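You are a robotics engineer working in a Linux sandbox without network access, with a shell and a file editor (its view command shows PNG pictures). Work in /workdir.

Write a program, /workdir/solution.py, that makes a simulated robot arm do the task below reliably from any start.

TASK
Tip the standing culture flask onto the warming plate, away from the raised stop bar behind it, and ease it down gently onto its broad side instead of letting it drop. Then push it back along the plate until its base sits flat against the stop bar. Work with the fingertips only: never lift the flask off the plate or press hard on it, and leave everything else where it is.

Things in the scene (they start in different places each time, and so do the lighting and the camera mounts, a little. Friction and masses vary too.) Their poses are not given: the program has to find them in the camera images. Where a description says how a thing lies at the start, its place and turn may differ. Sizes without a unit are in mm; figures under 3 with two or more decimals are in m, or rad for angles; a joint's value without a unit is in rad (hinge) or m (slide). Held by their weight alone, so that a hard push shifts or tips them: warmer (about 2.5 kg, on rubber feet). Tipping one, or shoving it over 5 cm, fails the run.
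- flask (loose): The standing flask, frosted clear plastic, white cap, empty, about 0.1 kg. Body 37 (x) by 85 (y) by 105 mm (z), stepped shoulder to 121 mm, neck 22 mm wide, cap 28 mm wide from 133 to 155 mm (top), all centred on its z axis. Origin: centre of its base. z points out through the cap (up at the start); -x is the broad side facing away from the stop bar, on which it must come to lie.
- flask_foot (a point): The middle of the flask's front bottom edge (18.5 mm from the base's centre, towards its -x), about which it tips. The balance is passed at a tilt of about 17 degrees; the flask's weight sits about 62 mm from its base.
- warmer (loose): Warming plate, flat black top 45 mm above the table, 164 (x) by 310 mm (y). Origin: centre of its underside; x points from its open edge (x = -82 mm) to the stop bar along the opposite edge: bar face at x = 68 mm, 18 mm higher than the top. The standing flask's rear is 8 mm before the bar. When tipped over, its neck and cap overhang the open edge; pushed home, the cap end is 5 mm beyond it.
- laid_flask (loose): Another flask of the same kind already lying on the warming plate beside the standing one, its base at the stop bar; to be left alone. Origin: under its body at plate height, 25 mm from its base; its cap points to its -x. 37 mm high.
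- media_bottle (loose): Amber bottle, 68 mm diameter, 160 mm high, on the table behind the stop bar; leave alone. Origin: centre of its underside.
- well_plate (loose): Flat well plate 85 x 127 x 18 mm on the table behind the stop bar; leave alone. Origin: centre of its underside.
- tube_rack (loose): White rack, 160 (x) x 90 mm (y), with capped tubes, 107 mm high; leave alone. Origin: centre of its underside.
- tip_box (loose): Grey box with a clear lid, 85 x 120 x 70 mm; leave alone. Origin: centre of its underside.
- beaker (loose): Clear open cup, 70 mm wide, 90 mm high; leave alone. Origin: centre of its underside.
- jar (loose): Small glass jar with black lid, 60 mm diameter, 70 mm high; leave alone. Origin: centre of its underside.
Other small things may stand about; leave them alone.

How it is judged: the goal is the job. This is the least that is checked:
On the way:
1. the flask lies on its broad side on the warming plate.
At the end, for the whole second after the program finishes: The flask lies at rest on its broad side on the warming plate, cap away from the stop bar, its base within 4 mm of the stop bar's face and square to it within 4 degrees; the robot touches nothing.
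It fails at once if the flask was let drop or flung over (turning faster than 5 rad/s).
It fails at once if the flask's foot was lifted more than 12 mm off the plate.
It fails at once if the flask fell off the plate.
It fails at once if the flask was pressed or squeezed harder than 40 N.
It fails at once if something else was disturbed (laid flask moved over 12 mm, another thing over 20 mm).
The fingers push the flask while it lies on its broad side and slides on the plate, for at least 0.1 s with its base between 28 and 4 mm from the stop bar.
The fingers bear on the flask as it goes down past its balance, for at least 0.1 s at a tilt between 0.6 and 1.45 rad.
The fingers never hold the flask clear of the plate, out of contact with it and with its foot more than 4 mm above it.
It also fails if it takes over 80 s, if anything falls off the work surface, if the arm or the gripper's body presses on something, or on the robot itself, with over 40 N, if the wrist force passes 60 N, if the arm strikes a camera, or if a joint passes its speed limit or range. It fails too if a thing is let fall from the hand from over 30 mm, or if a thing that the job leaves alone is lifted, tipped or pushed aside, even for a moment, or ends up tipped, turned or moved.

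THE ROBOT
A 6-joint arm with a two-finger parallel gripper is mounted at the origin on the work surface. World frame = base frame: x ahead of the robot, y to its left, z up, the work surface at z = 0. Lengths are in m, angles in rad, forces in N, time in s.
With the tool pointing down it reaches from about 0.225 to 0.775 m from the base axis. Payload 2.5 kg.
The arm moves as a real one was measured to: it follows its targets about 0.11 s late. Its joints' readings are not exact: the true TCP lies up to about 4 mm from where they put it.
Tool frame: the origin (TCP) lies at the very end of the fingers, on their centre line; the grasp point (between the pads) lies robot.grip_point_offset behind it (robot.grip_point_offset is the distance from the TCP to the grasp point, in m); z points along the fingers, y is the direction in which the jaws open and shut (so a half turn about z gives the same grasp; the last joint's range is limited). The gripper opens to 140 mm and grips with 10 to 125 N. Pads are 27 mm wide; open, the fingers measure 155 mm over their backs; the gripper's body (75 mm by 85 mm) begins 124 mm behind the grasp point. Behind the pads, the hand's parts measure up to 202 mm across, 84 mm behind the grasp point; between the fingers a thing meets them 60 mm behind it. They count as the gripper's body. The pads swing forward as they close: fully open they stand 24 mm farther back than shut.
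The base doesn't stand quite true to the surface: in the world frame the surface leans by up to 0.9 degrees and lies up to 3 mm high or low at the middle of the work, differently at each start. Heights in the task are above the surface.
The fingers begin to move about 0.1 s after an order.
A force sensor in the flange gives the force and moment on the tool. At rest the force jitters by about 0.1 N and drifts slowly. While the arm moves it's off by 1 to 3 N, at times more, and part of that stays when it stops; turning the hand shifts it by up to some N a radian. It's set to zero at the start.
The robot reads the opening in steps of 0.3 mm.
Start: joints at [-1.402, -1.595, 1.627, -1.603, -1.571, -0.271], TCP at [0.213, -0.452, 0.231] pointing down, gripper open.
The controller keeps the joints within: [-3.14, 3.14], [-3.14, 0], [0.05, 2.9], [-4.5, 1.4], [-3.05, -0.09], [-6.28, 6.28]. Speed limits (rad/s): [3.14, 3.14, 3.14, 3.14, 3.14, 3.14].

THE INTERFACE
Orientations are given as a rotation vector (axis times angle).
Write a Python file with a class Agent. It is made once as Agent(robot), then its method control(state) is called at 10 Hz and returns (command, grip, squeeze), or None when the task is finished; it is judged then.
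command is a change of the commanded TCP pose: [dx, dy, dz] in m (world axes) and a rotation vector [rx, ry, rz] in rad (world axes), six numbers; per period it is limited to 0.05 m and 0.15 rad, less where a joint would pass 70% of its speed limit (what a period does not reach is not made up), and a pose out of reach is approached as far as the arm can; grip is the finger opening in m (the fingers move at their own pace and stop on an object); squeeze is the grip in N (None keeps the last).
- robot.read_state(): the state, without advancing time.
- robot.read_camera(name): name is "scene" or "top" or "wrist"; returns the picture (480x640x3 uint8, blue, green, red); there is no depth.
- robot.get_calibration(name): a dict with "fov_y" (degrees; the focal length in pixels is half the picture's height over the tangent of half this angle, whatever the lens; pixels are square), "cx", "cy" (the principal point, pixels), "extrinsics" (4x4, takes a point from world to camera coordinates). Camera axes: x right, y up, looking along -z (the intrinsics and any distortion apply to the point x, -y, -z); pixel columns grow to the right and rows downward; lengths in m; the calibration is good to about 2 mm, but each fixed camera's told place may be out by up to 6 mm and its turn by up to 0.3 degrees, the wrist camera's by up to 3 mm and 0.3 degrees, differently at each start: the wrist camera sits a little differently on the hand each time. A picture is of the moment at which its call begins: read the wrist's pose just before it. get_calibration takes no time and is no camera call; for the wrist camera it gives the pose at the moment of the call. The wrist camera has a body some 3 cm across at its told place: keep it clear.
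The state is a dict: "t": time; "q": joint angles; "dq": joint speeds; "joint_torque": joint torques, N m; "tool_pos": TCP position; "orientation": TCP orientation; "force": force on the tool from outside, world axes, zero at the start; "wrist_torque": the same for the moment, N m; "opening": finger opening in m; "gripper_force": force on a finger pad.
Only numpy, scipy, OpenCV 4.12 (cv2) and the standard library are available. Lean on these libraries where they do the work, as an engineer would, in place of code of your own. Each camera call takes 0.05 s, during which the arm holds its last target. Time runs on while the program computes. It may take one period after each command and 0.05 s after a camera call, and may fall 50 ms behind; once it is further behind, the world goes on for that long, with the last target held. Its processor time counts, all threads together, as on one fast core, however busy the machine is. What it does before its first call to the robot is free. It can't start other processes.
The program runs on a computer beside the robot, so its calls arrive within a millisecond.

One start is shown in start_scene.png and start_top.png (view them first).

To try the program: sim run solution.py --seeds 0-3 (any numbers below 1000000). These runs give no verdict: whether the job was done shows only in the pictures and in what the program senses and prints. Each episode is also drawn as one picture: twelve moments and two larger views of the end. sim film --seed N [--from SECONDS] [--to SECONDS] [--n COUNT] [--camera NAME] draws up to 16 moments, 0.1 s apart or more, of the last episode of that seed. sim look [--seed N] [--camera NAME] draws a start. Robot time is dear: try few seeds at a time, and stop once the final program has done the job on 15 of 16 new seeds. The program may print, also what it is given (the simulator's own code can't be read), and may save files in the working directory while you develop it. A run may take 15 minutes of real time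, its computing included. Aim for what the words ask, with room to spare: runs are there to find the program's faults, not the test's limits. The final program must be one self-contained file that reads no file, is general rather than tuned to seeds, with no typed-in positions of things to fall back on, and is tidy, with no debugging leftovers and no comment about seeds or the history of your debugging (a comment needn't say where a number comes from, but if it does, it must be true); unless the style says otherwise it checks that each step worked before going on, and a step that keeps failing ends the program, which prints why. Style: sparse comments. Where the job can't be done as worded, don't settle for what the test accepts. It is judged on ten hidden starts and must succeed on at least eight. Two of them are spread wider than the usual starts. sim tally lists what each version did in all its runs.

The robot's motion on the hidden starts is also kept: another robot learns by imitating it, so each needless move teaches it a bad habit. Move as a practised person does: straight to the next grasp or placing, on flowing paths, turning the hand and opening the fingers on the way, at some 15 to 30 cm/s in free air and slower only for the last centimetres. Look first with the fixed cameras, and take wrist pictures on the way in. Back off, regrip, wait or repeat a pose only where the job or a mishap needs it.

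View /workdir/start_scene.png

View /workdir/start_top.png

```bash
cd /workdir; ls -la; sim --help; sim run --help; sim look --help; sim film --help; nproc; python3 -c "import cv2,scipy;print(cv2.__version__,scipy.__version__)"
```

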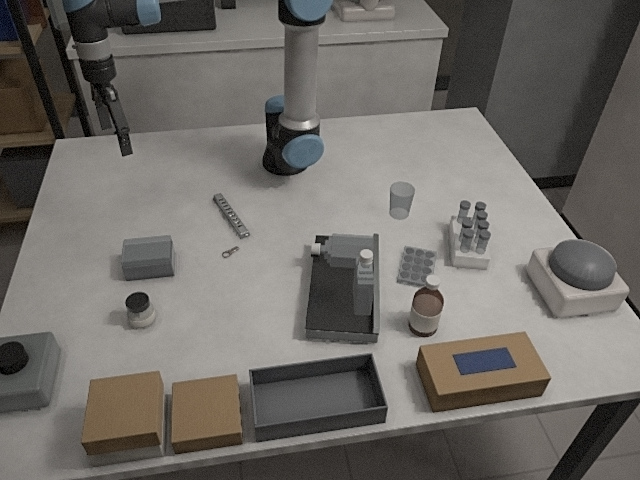

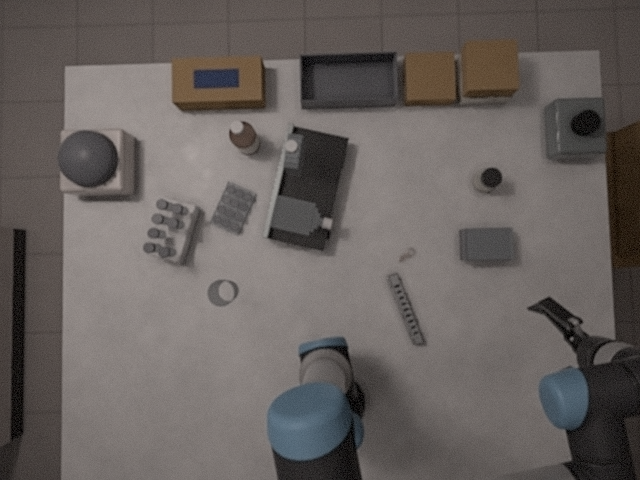

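```text
total 868
drwxr-xr-x  3 agent agent   4096 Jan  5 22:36 .
drwxr-xr-x 23 root  root    4096 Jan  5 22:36 ..
drwxr-xr-x  2 agent agent   4096 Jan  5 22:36 pics
-rw-r--r--  1 agent agent 437242 Jan  1  1970 start_scene.png
-rw-r--r--  1 agent agent 438127 Jan  1  1970 start_top.png
usage: sim [-h] {run,look,film,tally} ...

positional arguments:
  {run,look,film,tally}

options:
  -h, --help            show this help message and exit
usage: sim run [-h] [--seeds SEEDS] [--film] program

positional arguments:
  program

options:
  -h, --help     show this help message and exit
  --seeds SEEDS
  --film
usage: sim look [-h] [--seed SEED] [--camera CAMERA]

options:
  -h, --help       show this help message and exit
  --seed SEED
  --camera CAMERA
usage: sim film [-h] [--seed SEED] [--from START] [--to STOP] [--n N]
                [--camera CAMERA]

options:
  -h, --help       show this help message and exit
  --seed SEED
  --from START
  --to STOP
  --n N
  --camera CAMERA
4
4.12.0 1.16.1
```

```bash
cd /workdir; for s in 0 1 2 3; do sim look --seed $s; done; sim look --seed 0 --camera wrist; sim look --seed 0 --camera top; ls -la pics; sim tally
```

```text
picture: /workdir/pics/look_1.png
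picture: /workdir/pics/look_2.png
picture: /workdir/pics/look_3.png
picture: /workdir/pics/look_4.png
picture: /workdir/pics/look_5.png
picture: /workdir/pics/look_6.png
total 2548
drwxr-xr-x 2 agent agent   4096 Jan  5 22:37 .
drwxr-xr-x 3 agent agent   4096 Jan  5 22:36 ..
-rw-r--r-- 1 agent agent 434080 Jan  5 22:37 look_1.png
-rw-r--r-- 1 agent agent 443066 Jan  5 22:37 look_2.png
-rw-r--r-- 1 agent agent 446326 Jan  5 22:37 look_3.png
-rw-r--r-- 1 agent agent 436579 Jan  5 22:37 look_4.png
-rw-r--r-- 1 agent agent 407393 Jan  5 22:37 look_5.png
-rw-r--r-- 1 agent agent 423119 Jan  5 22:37 look_6.png
no runs yet
```

```bash
cd /workdir; for s in 1 2 3; do sim look --seed $s --camera top; done; python3 -c "
import cv2,numpy as np
r=lambda i:cv2.imread(f'pics/look_{i}.png')
cv2.imwrite('m.png',np.vstack([np.hstack([r(1),r(2),r(3)]),np.hstack([r(6),r(7),r(8)]),np.hstack([r(4),r(9),r(5)])]))"
```

View /workdir/m.png

```text
picture: /workdir/pics/look_7.png
picture: /workdir/pics/look_8.png
picture: /workdir/pics/look_9.png
```

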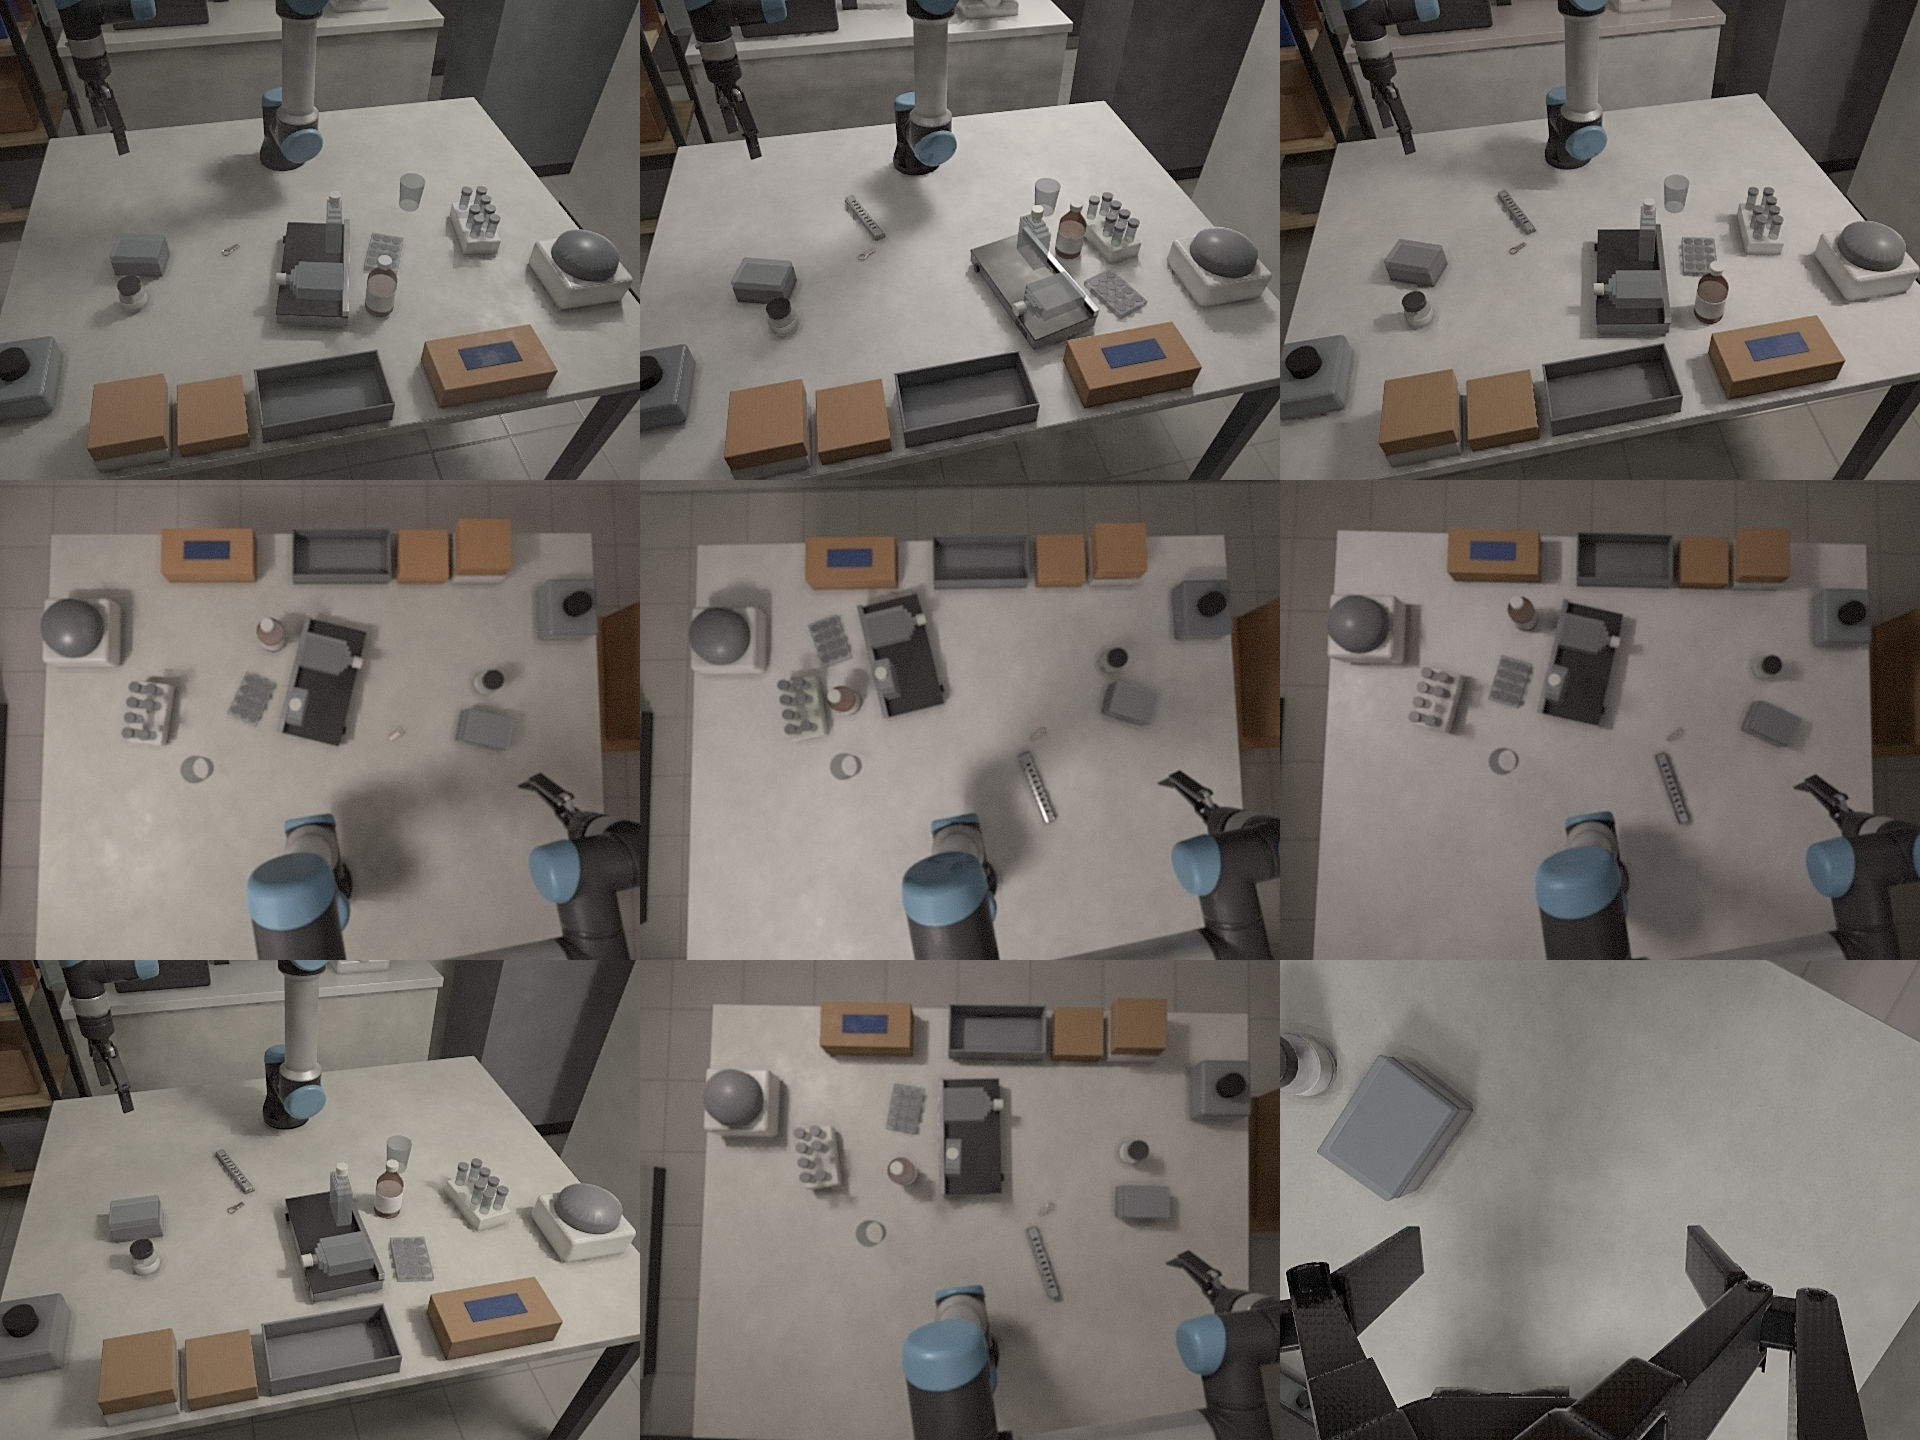

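```bash
cd /workdir; mkdir -p data; cat > grab.py <<'E'
import numpy as np, pickle, time, os
class Agent:
    def __init__(s, robot): s.r=robot
    def control(s, st):
        d={n:(s.r.get_calibration(n),s.r.read_camera(n)) for n in('scene','top','wrist')}
        d['st']=st
        k=int(abs(np.array(d['top'][0]['extrinsics']).sum())*1e7)%100000
        pickle.dump(d,open(f'data/s{k}.pkl','wb'))
        print(k,s.r.grip_point_offset)
        return None
E
time sim run grab.py --seeds 0-7; ls data; python3 -c "
import pickle,glob,numpy as np
np.set_printoptions(precision=4,suppress=True)
from scipy.spatial.transform import Rotation as R
for f in glob.glob('data/*')[:2]:
  d=pickle.load(open(f,'rb'));print(d['st'])
  for n in('scene','top','wrist'):print(n,d[n][0],np.linalg.inv(d[n][0]['extrinsics']))
  T=np.eye(4);T[:3,:3]=R.from_rotvec(d['st']['orientation']).as_matrix();T[:3,3]=d['st']['tool_pos'];print(T,np.linalg.inv(d['wrist'][0]['extrinsics']@T))
"
```

```text
seed 0: ran (1.45 s)
  peaks (forces smoothed over 0.04 s; joint_speed as a share of its limit): {'wrist_N': 0.01, 'joint_speed': 0.0}
  printed:
    79109 0.0188
seed 1: ran (1.45 s)
  peaks (forces smoothed over 0.04 s; joint_speed as a share of its limit): {'wrist_N': 0.02, 'joint_speed': 0.0}
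  printed:
    80948 0.0188
seed 2: ran (1.45 s)
  peaks (forces smoothed over 0.04 s; joint_speed as a share of its limit): {'wrist_N': 0.02, 'joint_speed': 0.0}
  printed:
    18707 0.0188
seed 3: ran (1.45 s)
  peaks (forces smoothed over 0.04 s; joint_speed as a share of its limit): {'wrist_N': 0.02, 'joint_speed': 0.0}
  printed:
    34747 0.0188
seed 4: ran (1.45 s)
  peaks (forces smoothed over 0.04 s; joint_speed as a share of its limit): {'wrist_N': 0.03, 'joint_speed': 0.0}
  printed:
    75433 0.0188
seed 5: ran (1.45 s)
  peaks (forces smoothed over 0.04 s; joint_speed as a share of its limit): {'wrist_N': 0.04, 'joint_speed': 0.0}
  printed:
    24339 0.0188
seed 6: ran (1.45 s)
  peaks (forces smoothed over 0.04 s; joint_speed as a share of its limit): {'wrist_N': 0.04, 'joint_speed': 0.0}
  printed:
    40805 0.0188
seed 7: ran (1.45 s)
  peaks (forces smoothed over 0.04 s; joint_speed as a share of its limit): {'wrist_N': 0.02, 'joint_speed': 0.0}
  printed:
    23860 0.0188
8 run
s18707.pkl
s23860.pkl
s24339.pkl
s34747.pkl
s40805.pkl
s75433.pkl
s79109.pkl
s80948.pkl
{'t': 0.0, 'q': array([-1.4023, -1.5945,  1.6272, -1.6035, -1.5708, -0.2713]), 'dq': array([-0.0004, -0.0001,  0.0001,  0.0001,  0.0011,  0.0007]), 'joint_torque': array([  0.2694, -22.2945, -23.7238,  -2.6592,   0.0296,   0.0061]), 'tool_pos': array([ 0.2129, -0.4524,  0.2312]), 'orientation': array([ 2.6525, -1.6834, -0.    ]), 'force': array([0., 0., 0.]), 'wrist_torque': array([0.0077, 0.0051, 0.0029]), 'gripper_force': 0.0, 'opening': 0.140007}
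scene {'fov_y': 47.21837537351159, 'cx': 314.27062333464994, 'cy': 236.79825507775885, 'extrinsics': array([[ 0.2168,  0.9762,  0.0043, -0.1212],
       [-0.6456,  0.14  ,  0.7507,  0.2395],
       [ 0.7323, -0.1656,  0.6606, -1.7417],
       [ 0.    ,  0.    ,  0.    ,  1.    ]])} [[ 0.2168 -0.6456  0.7323  1.4563]
 [ 0.9762  0.14   -0.1656 -0.2036]
 [ 0.0043  0.7507  0.6606  0.9713]
 [ 0.      0.      0.      1.    ]]
top {'fov_y': 56.76457951853907, 'cx': 321.68043380737146, 'cy': 235.96804337547434, 'extrinsics': array([[-0.0202, -0.9998, -0.0011,  0.027 ],
       [ 0.9979, -0.0202,  0.0621, -0.4403],
       [-0.0621,  0.0001,  0.9981, -1.1934],
       [ 0.    ,  0.    ,  0.    ,  1.    ]])} [[-0.0202  0.9979 -0.0621  0.3658]
 [-0.9998 -0.0202  0.0001  0.0183]
 [-0.0011  0.0621  0.9981  1.2185]
 [ 0.      0.      0.      1.    ]]
wrist {'fov_y': 62.67585686037749, 'cx': 315.46888068437664, 'cy': 235.24948040212948, 'extrinsics': array([[-0.9051, -0.4253,  0.0001, -0.0232],
       [ 0.4155, -0.8844, -0.2124, -0.4615],
       [ 0.0904, -0.1922,  0.9772, -0.5657],
       [ 0.    ,  0.    ,  0.    ,  1.    ]])} [[-0.9051  0.4155  0.0904  0.2219]
 [-0.4253 -0.8844 -0.1922 -0.5268]
 [ 0.0001 -0.2124  0.9772  0.4548]
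 [ 0.      0.      0.      1.    ]]
[[ 0.4258 -0.9048 -0.      0.2129]
 [-0.9048 -0.4258 -0.     -0.4524]
 [ 0.      0.     -1.      0.2312]
 [ 0.      0.      0.      1.    ]] [[-0.0005  0.9772  0.2124  0.0711]
 [ 1.      0.0005  0.0001  0.0235]
 [-0.0001  0.2124 -0.9772 -0.2236]
 [ 0.      0.      0.      1.    ]]
{'t': 0.0, 'q': array([-1.4023, -1.5945,  1.6272, -1.6035, -1.5708, -0.2713]), 'dq': array([ 0.0001,  0.0008,  0.0003, -0.0003, -0.    ,  0.0002]), 'joint_torque': array([  0.1628, -22.1736, -23.7356,  -2.6576,   0.0249,   0.003 ]), 'tool_pos': array([ 0.2129, -0.4524,  0.2312]), 'orientation': array([ 2.6525, -1.6834, -0.    ]), 'force': array([0., 0., 0.]), 'wrist_torque': array([ 0.0011, -0.0061,  0.0042]), 'gripper_force': 0.0, 'opening': 0.140007}
scene {'fov_y': 47.21837537351159, 'cx': 314.27062333464994, 'cy': 236.79825507775885, 'extrinsics': array([[ 0.2054,  0.9787,  0.0029, -0.1142],
       [-0.6591,  0.1362,  0.7396,  0.2404],
       [ 0.7234, -0.1538,  0.673 , -1.7582],
       [ 0.    ,  0.    ,  0.    ,  1.    ]])} [[ 0.2054 -0.6591  0.7234  1.4538]
 [ 0.9787  0.1362 -0.1538 -0.1914]
 [ 0.0029  0.7396  0.673   1.0059]
 [ 0.      0.      0.      1.    ]]
top {'fov_y': 56.76457951853907, 'cx': 321.68043380737146, 'cy': 235.96804337547434, 'extrinsics': array([[ 0.0127, -0.9999, -0.0003, -0.0048],
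       [ 0.9992,  0.0127,  0.0377, -0.4461],
       [-0.0377, -0.0008,  0.9993, -1.198 ],
       [ 0.    ,  0.    ,  0.    ,  1.    ]])} [[ 0.0127  0.9992 -0.0377  0.4007]
 [-0.9999  0.0127 -0.0008 -0.0001]
 [-0.0003  0.0377  0.9993  1.2139]
 [ 0.      0.      0.      1.    ]]
wrist {'fov_y': 62.67585686037749, 'cx': 315.46888068437664, 'cy': 235.24948040212948, 'extrinsics': array([[-0.9051, -0.4253,  0.0001, -0.0232],
       [ 0.4155, -0.8844, -0.2124, -0.4615],
       [ 0.0904, -0.1922,  0.9772, -0.5657],
       [ 0.    ,  0.    ,  0.    ,  1.    ]])} [[-0.9051  0.4155  0.0904  0.2219]
 [-0.4253 -0.8844 -0.1922 -0.5268]
 [ 0.0001 -0.2124  0.9772  0.4548]
 [ 0.      0.      0.      1.    ]]
[[ 0.4257 -0.9048 -0.      0.2129]
 [-0.9048 -0.4257 -0.     -0.4524]
 [ 0.      0.     -1.      0.2312]
 [ 0.      0.      0.      1.    ]] [[-0.0005  0.9772  0.2124  0.0711]
 [ 1.      0.0005  0.0001  0.0235]
 [-0.0001  0.2124 -0.9772 -0.2236]
 [ 0.      0.      0.      1.    ]]

real	0m12.201s
user	0m0.049s
sys	0m0.014s
```

```bash
cd /workdir; i=0; for k in 79109 80948 18707 34747 75433 24339 40805 23860; do mv data/s$k.pkl data/d$i.pkl; i=$((i+1)); done
python3 -c "
import pickle,cv2,numpy as np
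A=[];B=[]
for i in range(8):
  d=pickle.load(open(f'data/d{i}.pkl','rb'))
  A.append(cv2.resize(d['scene'][1][160:380,240:480],None,fx=2,fy=2,interpolation=cv2.INTER_CUBIC))
  B.append(cv2.resize(d['top'][1][80:300,180:420],None,fx=2,fy=2,interpolation=cv2.INTER_CUBIC))
m=np.vstack([np.hstack(A[:4]),np.hstack(B[:4]),np.hstack(A[4:]),np.hstack(B[4:])])
cv2.imwrite('m.png',cv2.convertScaleAbs(m,alpha=1.3))
d=pickle.load(open(f'data/d3.pkl','rb'))
cv2.imwrite('m2.png',cv2.convertScaleAbs(np.hstack([cv2.resize(d['scene'][1][190:350,260:420],None,fx=6,fy=6,interpolation=cv2.INTER_CUBIC),cv2.resize(d['top'][1][100:260,250:410],None,fx=6,fy=6,interpolation=cv2.INTER_CUBIC)]),alpha=1.4))
"
```

View /workdir/m.png

View /workdir/m2.png

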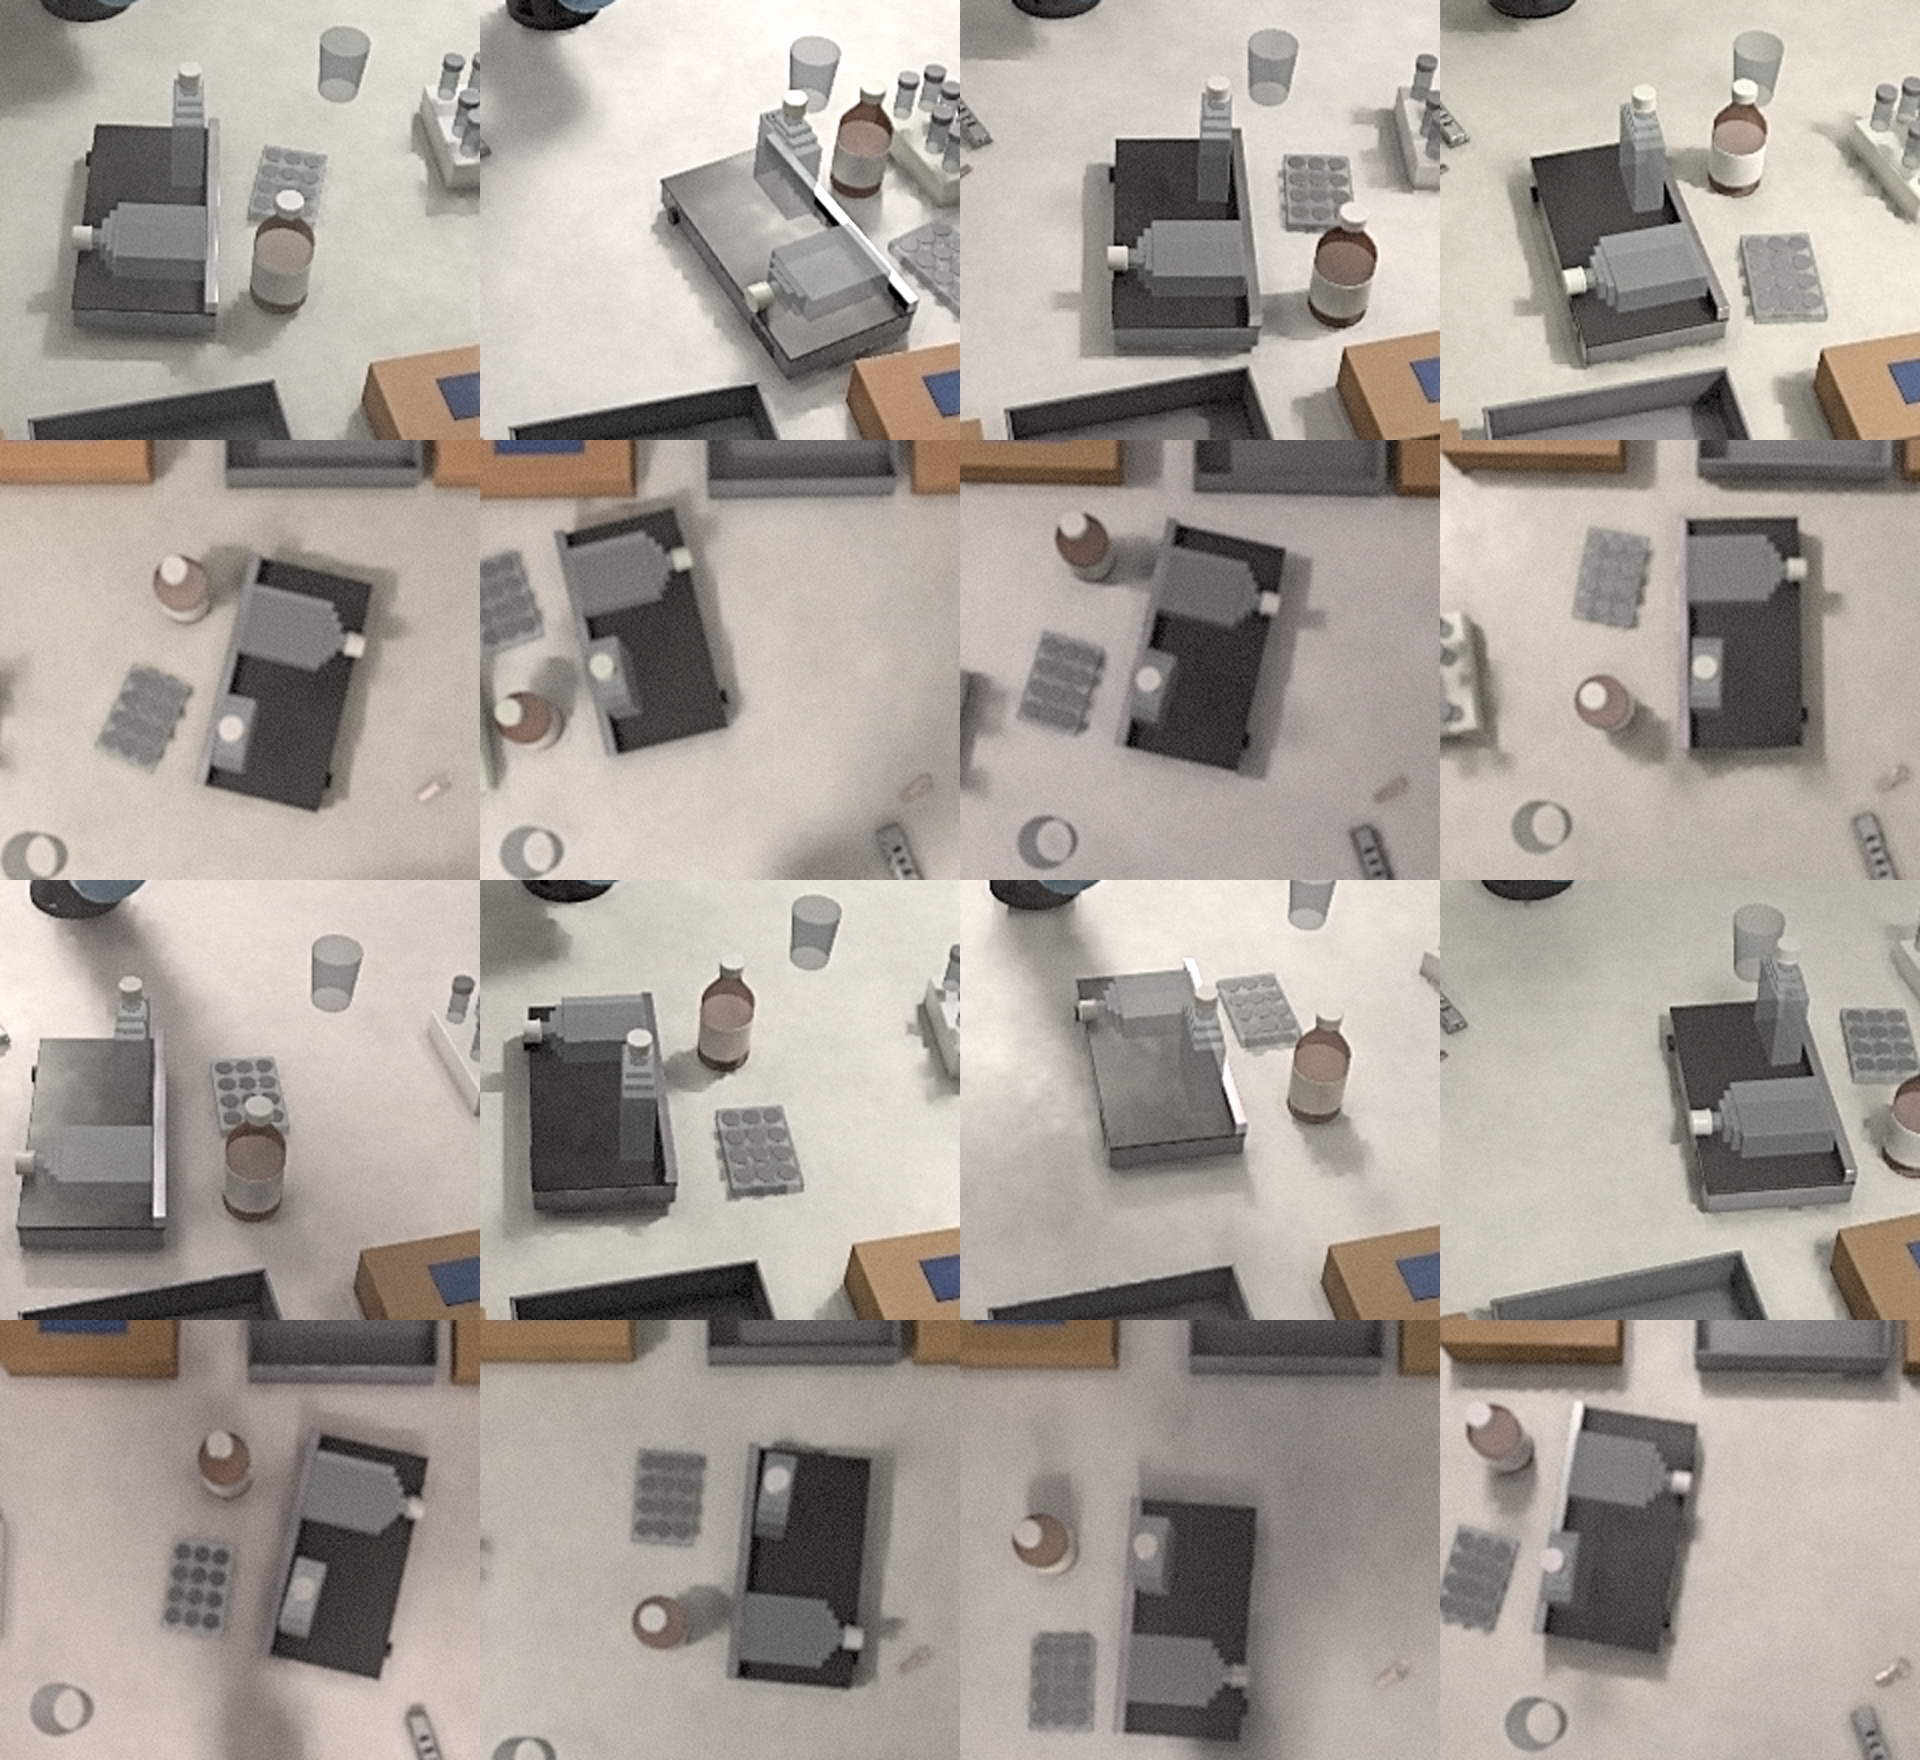

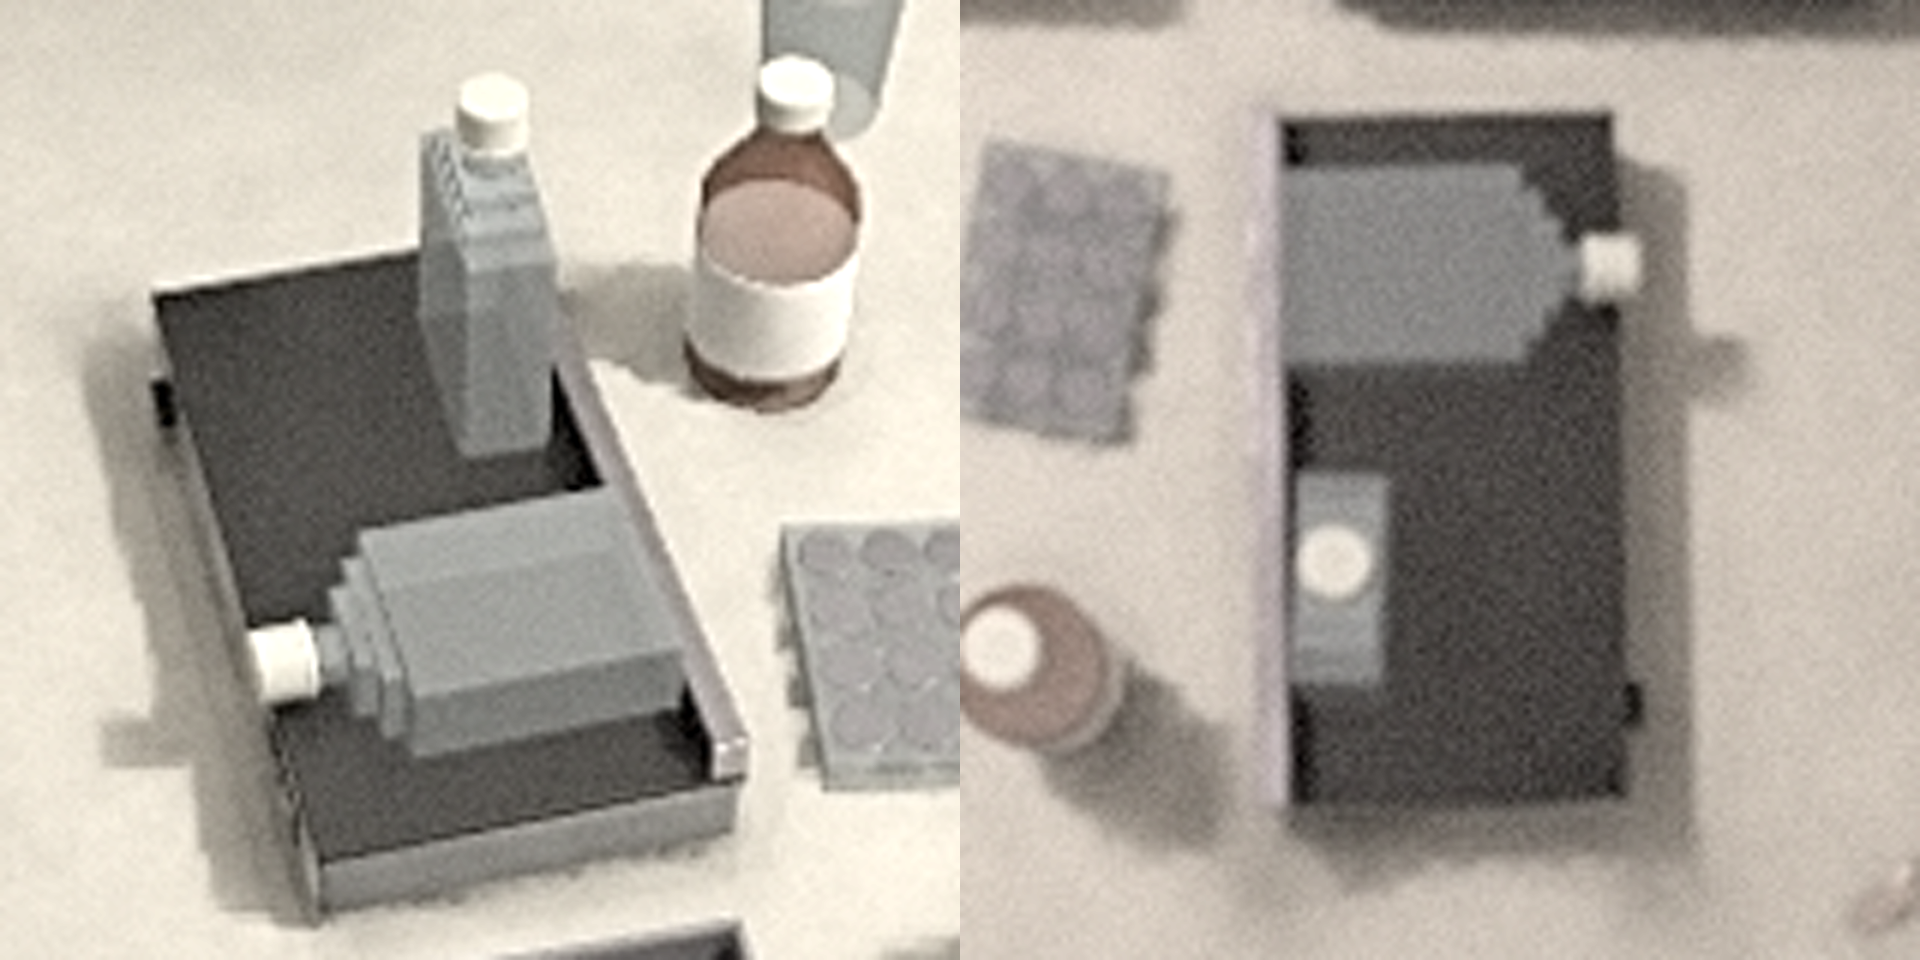

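```bash
cd /workdir; cat > coarse.py <<'E'
import cv2
import numpy as np
from scipy.ndimage import map_coordinates
from scipy.spatial.transform import Rotation as Rot

PLATE_Z, PLATE_HALF_Y, OPEN_X, BAR_X, BAR_H = 0.045, 0.155, -0.082, 0.068, 0.018
HALF_T, HALF_W, BODY_H, SHOULDER_H = 0.0185, 0.0425, 0.105, 0.121
CAP_R, CAP_MID, CAP_TOP = 0.014, 0.144, 0.155
STAND_X = BAR_X - 0.008 - HALF_T

def about(axis, angle):
    return Rot.from_euler(axis, angle)

class View:
    def __init__(self, cal, image):
        self.focal = image.shape[0] / 2 / np.tan(np.radians(cal["fov_y"]) / 2)
        self.centre = np.array([cal["cx"], cal["cy"]])
        self.extrinsics = np.array(cal["extrinsics"])
        self.image=image
        grey = cv2.cvtColor(image, cv2.COLOR_BGR2GRAY).astype(np.float32)
        self.grey = cv2.GaussianBlur(grey, (0, 0), 0.8)
    def project(self, points):
        p = points @ self.extrinsics[:3, :3].T + self.extrinsics[:3, 3]
        return self.centre + self.focal * p[..., :2] * [1, -1] / -p[..., 2:]
    def sample(self, pixels):
        return cv2.remap(self.grey, pixels.astype(np.float32), None, cv2.INTER_LINEAR, borderMode=cv2.BORDER_REPLICATE)

def grid(xs, ys, z):
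    return np.stack(np.broadcast_arrays(xs[:, None], ys[None, :], z), -1)

def find_warmer(view):
    cell = 0.004
    ground = grid(np.arange(0.1, 1.0, cell), np.arange(-0.55, 0.55, cell), PLATE_Z)
    plan = np.log(view.sample(view.project(ground)) + 10)
    x, y, _ = np.moveaxis(grid(np.arange(-26, 27) * cell, np.arange(-44, 45) * cell, 0), -1, 0)
    templates = []
    for side in (1, -1):
        t = np.ones(x.shape, np.float32)
        t[(x > OPEN_X) & (x < BAR_X) & (abs(y) < PLATE_HALF_Y)] = 0
        t[(x > BAR_X - 0.113) & (x < BAR_X) & (abs(y - side * PLATE_HALF_Y / 2) < HALF_W)] = 0.5
        t[(abs(x - STAND_X) < HALF_T) & (abs(y + side * PLATE_HALF_Y / 2) < HALF_W)] = 0.6
        templates.append(t)
    span = np.arange(-0.5, 0.5, cell)
    best = (-1,)
    for yaw in np.radians(np.arange(0, 360, 4)):
        c,s=np.cos(yaw),np.sin(yaw)
        n=len(span); mid=np.array(plan.shape)/2
        A=np.array([[c,s],[-s,c]]); M=np.c_[A, mid[::-1]-A@[n/2,n/2]]
        turned=cv2.warpAffine(plan,M,(n,n),flags=cv2.INTER_LINEAR|cv2.WARP_INVERSE_MAP,borderMode=cv2.BORDER_REPLICATE)
        for t in templates:
            _, score, _, at = cv2.minMaxLoc(cv2.matchTemplate(turned, t, cv2.TM_CCOEFF_NORMED))
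            if score > best[0]:
                col,row=M@[at[0]+44,at[1]+26,1]
                best = (score, ground[0,0]+[row*cell,col*cell,0], yaw)
    return best

def find_cap(view, centre, yaw):
    local = grid(STAND_X + np.arange(-0.04, 0.0401, 0.001), np.arange(-0.16, 0.1601, 0.001), CAP_TOP)
    world = local @ about("z", yaw).as_matrix().T + centre
    r = np.hypot(*np.mgrid[-20:21, -20:21])
    match = cv2.matchTemplate(view.sample(view.project(world)), np.float32(r < 14), cv2.TM_CCOEFF_NORMED)
    _, score, _, (col, row) = cv2.minMaxLoc(match)
    return score, local[row + 20, col + 20], world[row+20,col+20]
E
python3 -c "
from coarse import *
import pickle,time
np.set_printoptions(precision=4,suppress=True)
cv2.setNumThreads(1)
for i in range(8):
  d=pickle.load(open(f'data/d{i}.pkl','rb'));v=View(*d['top']);t=time.time();b=find_warmer(v);print(i,round(b[0],2),b[1],np.degrees(b[2]).round(),find_cap(v,b[1],b[2]),round(time.time()-t,2))
def fk(q,d1,a2,a3,d4,d5,d6):
  T=np.eye(4)
  for th,d,a,al in zip(q,[d1,0,0,d4,d5,d6],[0,a2,a3,0,0,0],[np.pi/2,0,0,np.pi/2,-np.pi/2,0]):
    c,s,ca,sa=np.cos(th),np.sin(th),np.cos(al),np.sin(al)
    T=T@np.array([[c,-s*ca,s*sa,a*c],[s,c*ca,-c*sa,a*s],[0,sa,ca,d],[0,0,0,1]])
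  return T
print(fk(d['st']['q'],.1625,-.425,-.3922,.1333,.0997,.0996));print(fk(d['st']['q'],.089159,-.425,-.39225,.10915,.09465,.0823))
"
cat coarse.py > pre.py; cat >> pre.py <<'E'
import pickle
class Agent:
    def __init__(s, robot): s.r=robot; s.g=s.run()
    def control(s, st):
        s.st=st
        return next(s.g,None)
    def run(s):
        r=s.r
        top=(r.get_calibration('top'),r.read_camera('top'));v=View(*top)
        _,c,yaw=find_warmer(v); cap=find_cap(v,c,yaw)[2]
        p0=p=np.array(s.st['tool_pos']);R0=R=Rot.from_rotvec(s.st['orientation'])
        R1=about('z',yaw)*about('y',np.pi+np.radians(20)); p1=cap+[0,0,0.025]
        log=[]
        for i in range(36):
            if i%2==0:
                st=r.read_state();log.append((st,r.get_calibration('wrist'),r.read_camera('wrist')))
            u=min(1,(i+1)/32);u=u*u*(3-2*u)
            q=(1-u)**3*p0+3*u*(1-u)**2*((p0+p1)/2+[0,0,.05])+3*u*u*(1-u)*(p1+[0,0,.08])+u**3*p1
            Q=Rot.from_rotvec((R1*R0.inv()).as_rotvec()*u)*R0
            yield np.r_[q-p,(Q*R.inv()).as_rotvec()],0.14 if i<16 else 0.075,10
            p,R=q,Q
        pickle.dump((top,log),open(f'data/pre_{int(cap[0]*1000)}.pkl','wb'));print(cap,[round(l[0]['t'],2) for l in log])
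E
```

```text
0 0.81 [0.5345 0.0039 0.045 ] 76.0 (0.9032002687454224, array([0.0395, 0.086 , 0.155 ]), array([0.4606, 0.063 , 0.2   ])) 0.23
1 0.81 [0.6083 0.1794 0.045 ] 104.0 (0.8905439376831055, array([0.0425, 0.067 , 0.155 ]), array([0.533 , 0.2045, 0.2   ])) 0.22
2 0.82 [0.5894 0.0621 0.045 ] 80.0 (0.9044267535209656, array([0.0445, 0.081 , 0.155 ]), array([0.5173, 0.12  , 0.2   ])) 0.14
3 0.77 [0.5816 0.0131 0.045 ] 92.0 (0.8684518933296204, array([0.0415, 0.068 , 0.155 ]), array([0.5122, 0.0522, 0.2   ])) 0.21
4 0.82 [ 0.5529 -0.0543  0.045 ] 76.0 (0.6943352818489075, array([0.0355, 0.078 , 0.155 ]), array([ 0.4858, -0.001 ,  0.2   ])) 0.23
5 0.83 [ 0.5176 -0.0408  0.045 ] 84.0 (0.768134593963623, array([ 0.0385, -0.076 ,  0.155 ]), array([ 0.5972, -0.0105,  0.2   ])) 0.22
6 0.82 [0.4646 0.075  0.045 ] 88.0 (0.8902732729911804, array([ 0.0425, -0.071 ,  0.155 ]), array([0.537, 0.115, 0.2  ])) 0.23
7 0.75 [0.5684 0.175  0.045 ] 84.0 (0.6578627824783325, array([0.0415, 0.071 , 0.155 ]), array([0.5021, 0.2237, 0.2   ])) 0.22
[[ 0.9048  0.4258  0.     -0.2122]
 [ 0.4258 -0.9048  0.      0.4524]
 [ 0.     -0.     -1.      0.475 ]
 [ 0.      0.      0.      1.    ]]
[[ 0.9048  0.4258  0.     -0.1875]
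 [ 0.4258 -0.9048  0.      0.4516]
 [ 0.     -0.     -1.      0.4189]
 [ 0.      0.      0.      1.    ]]
```

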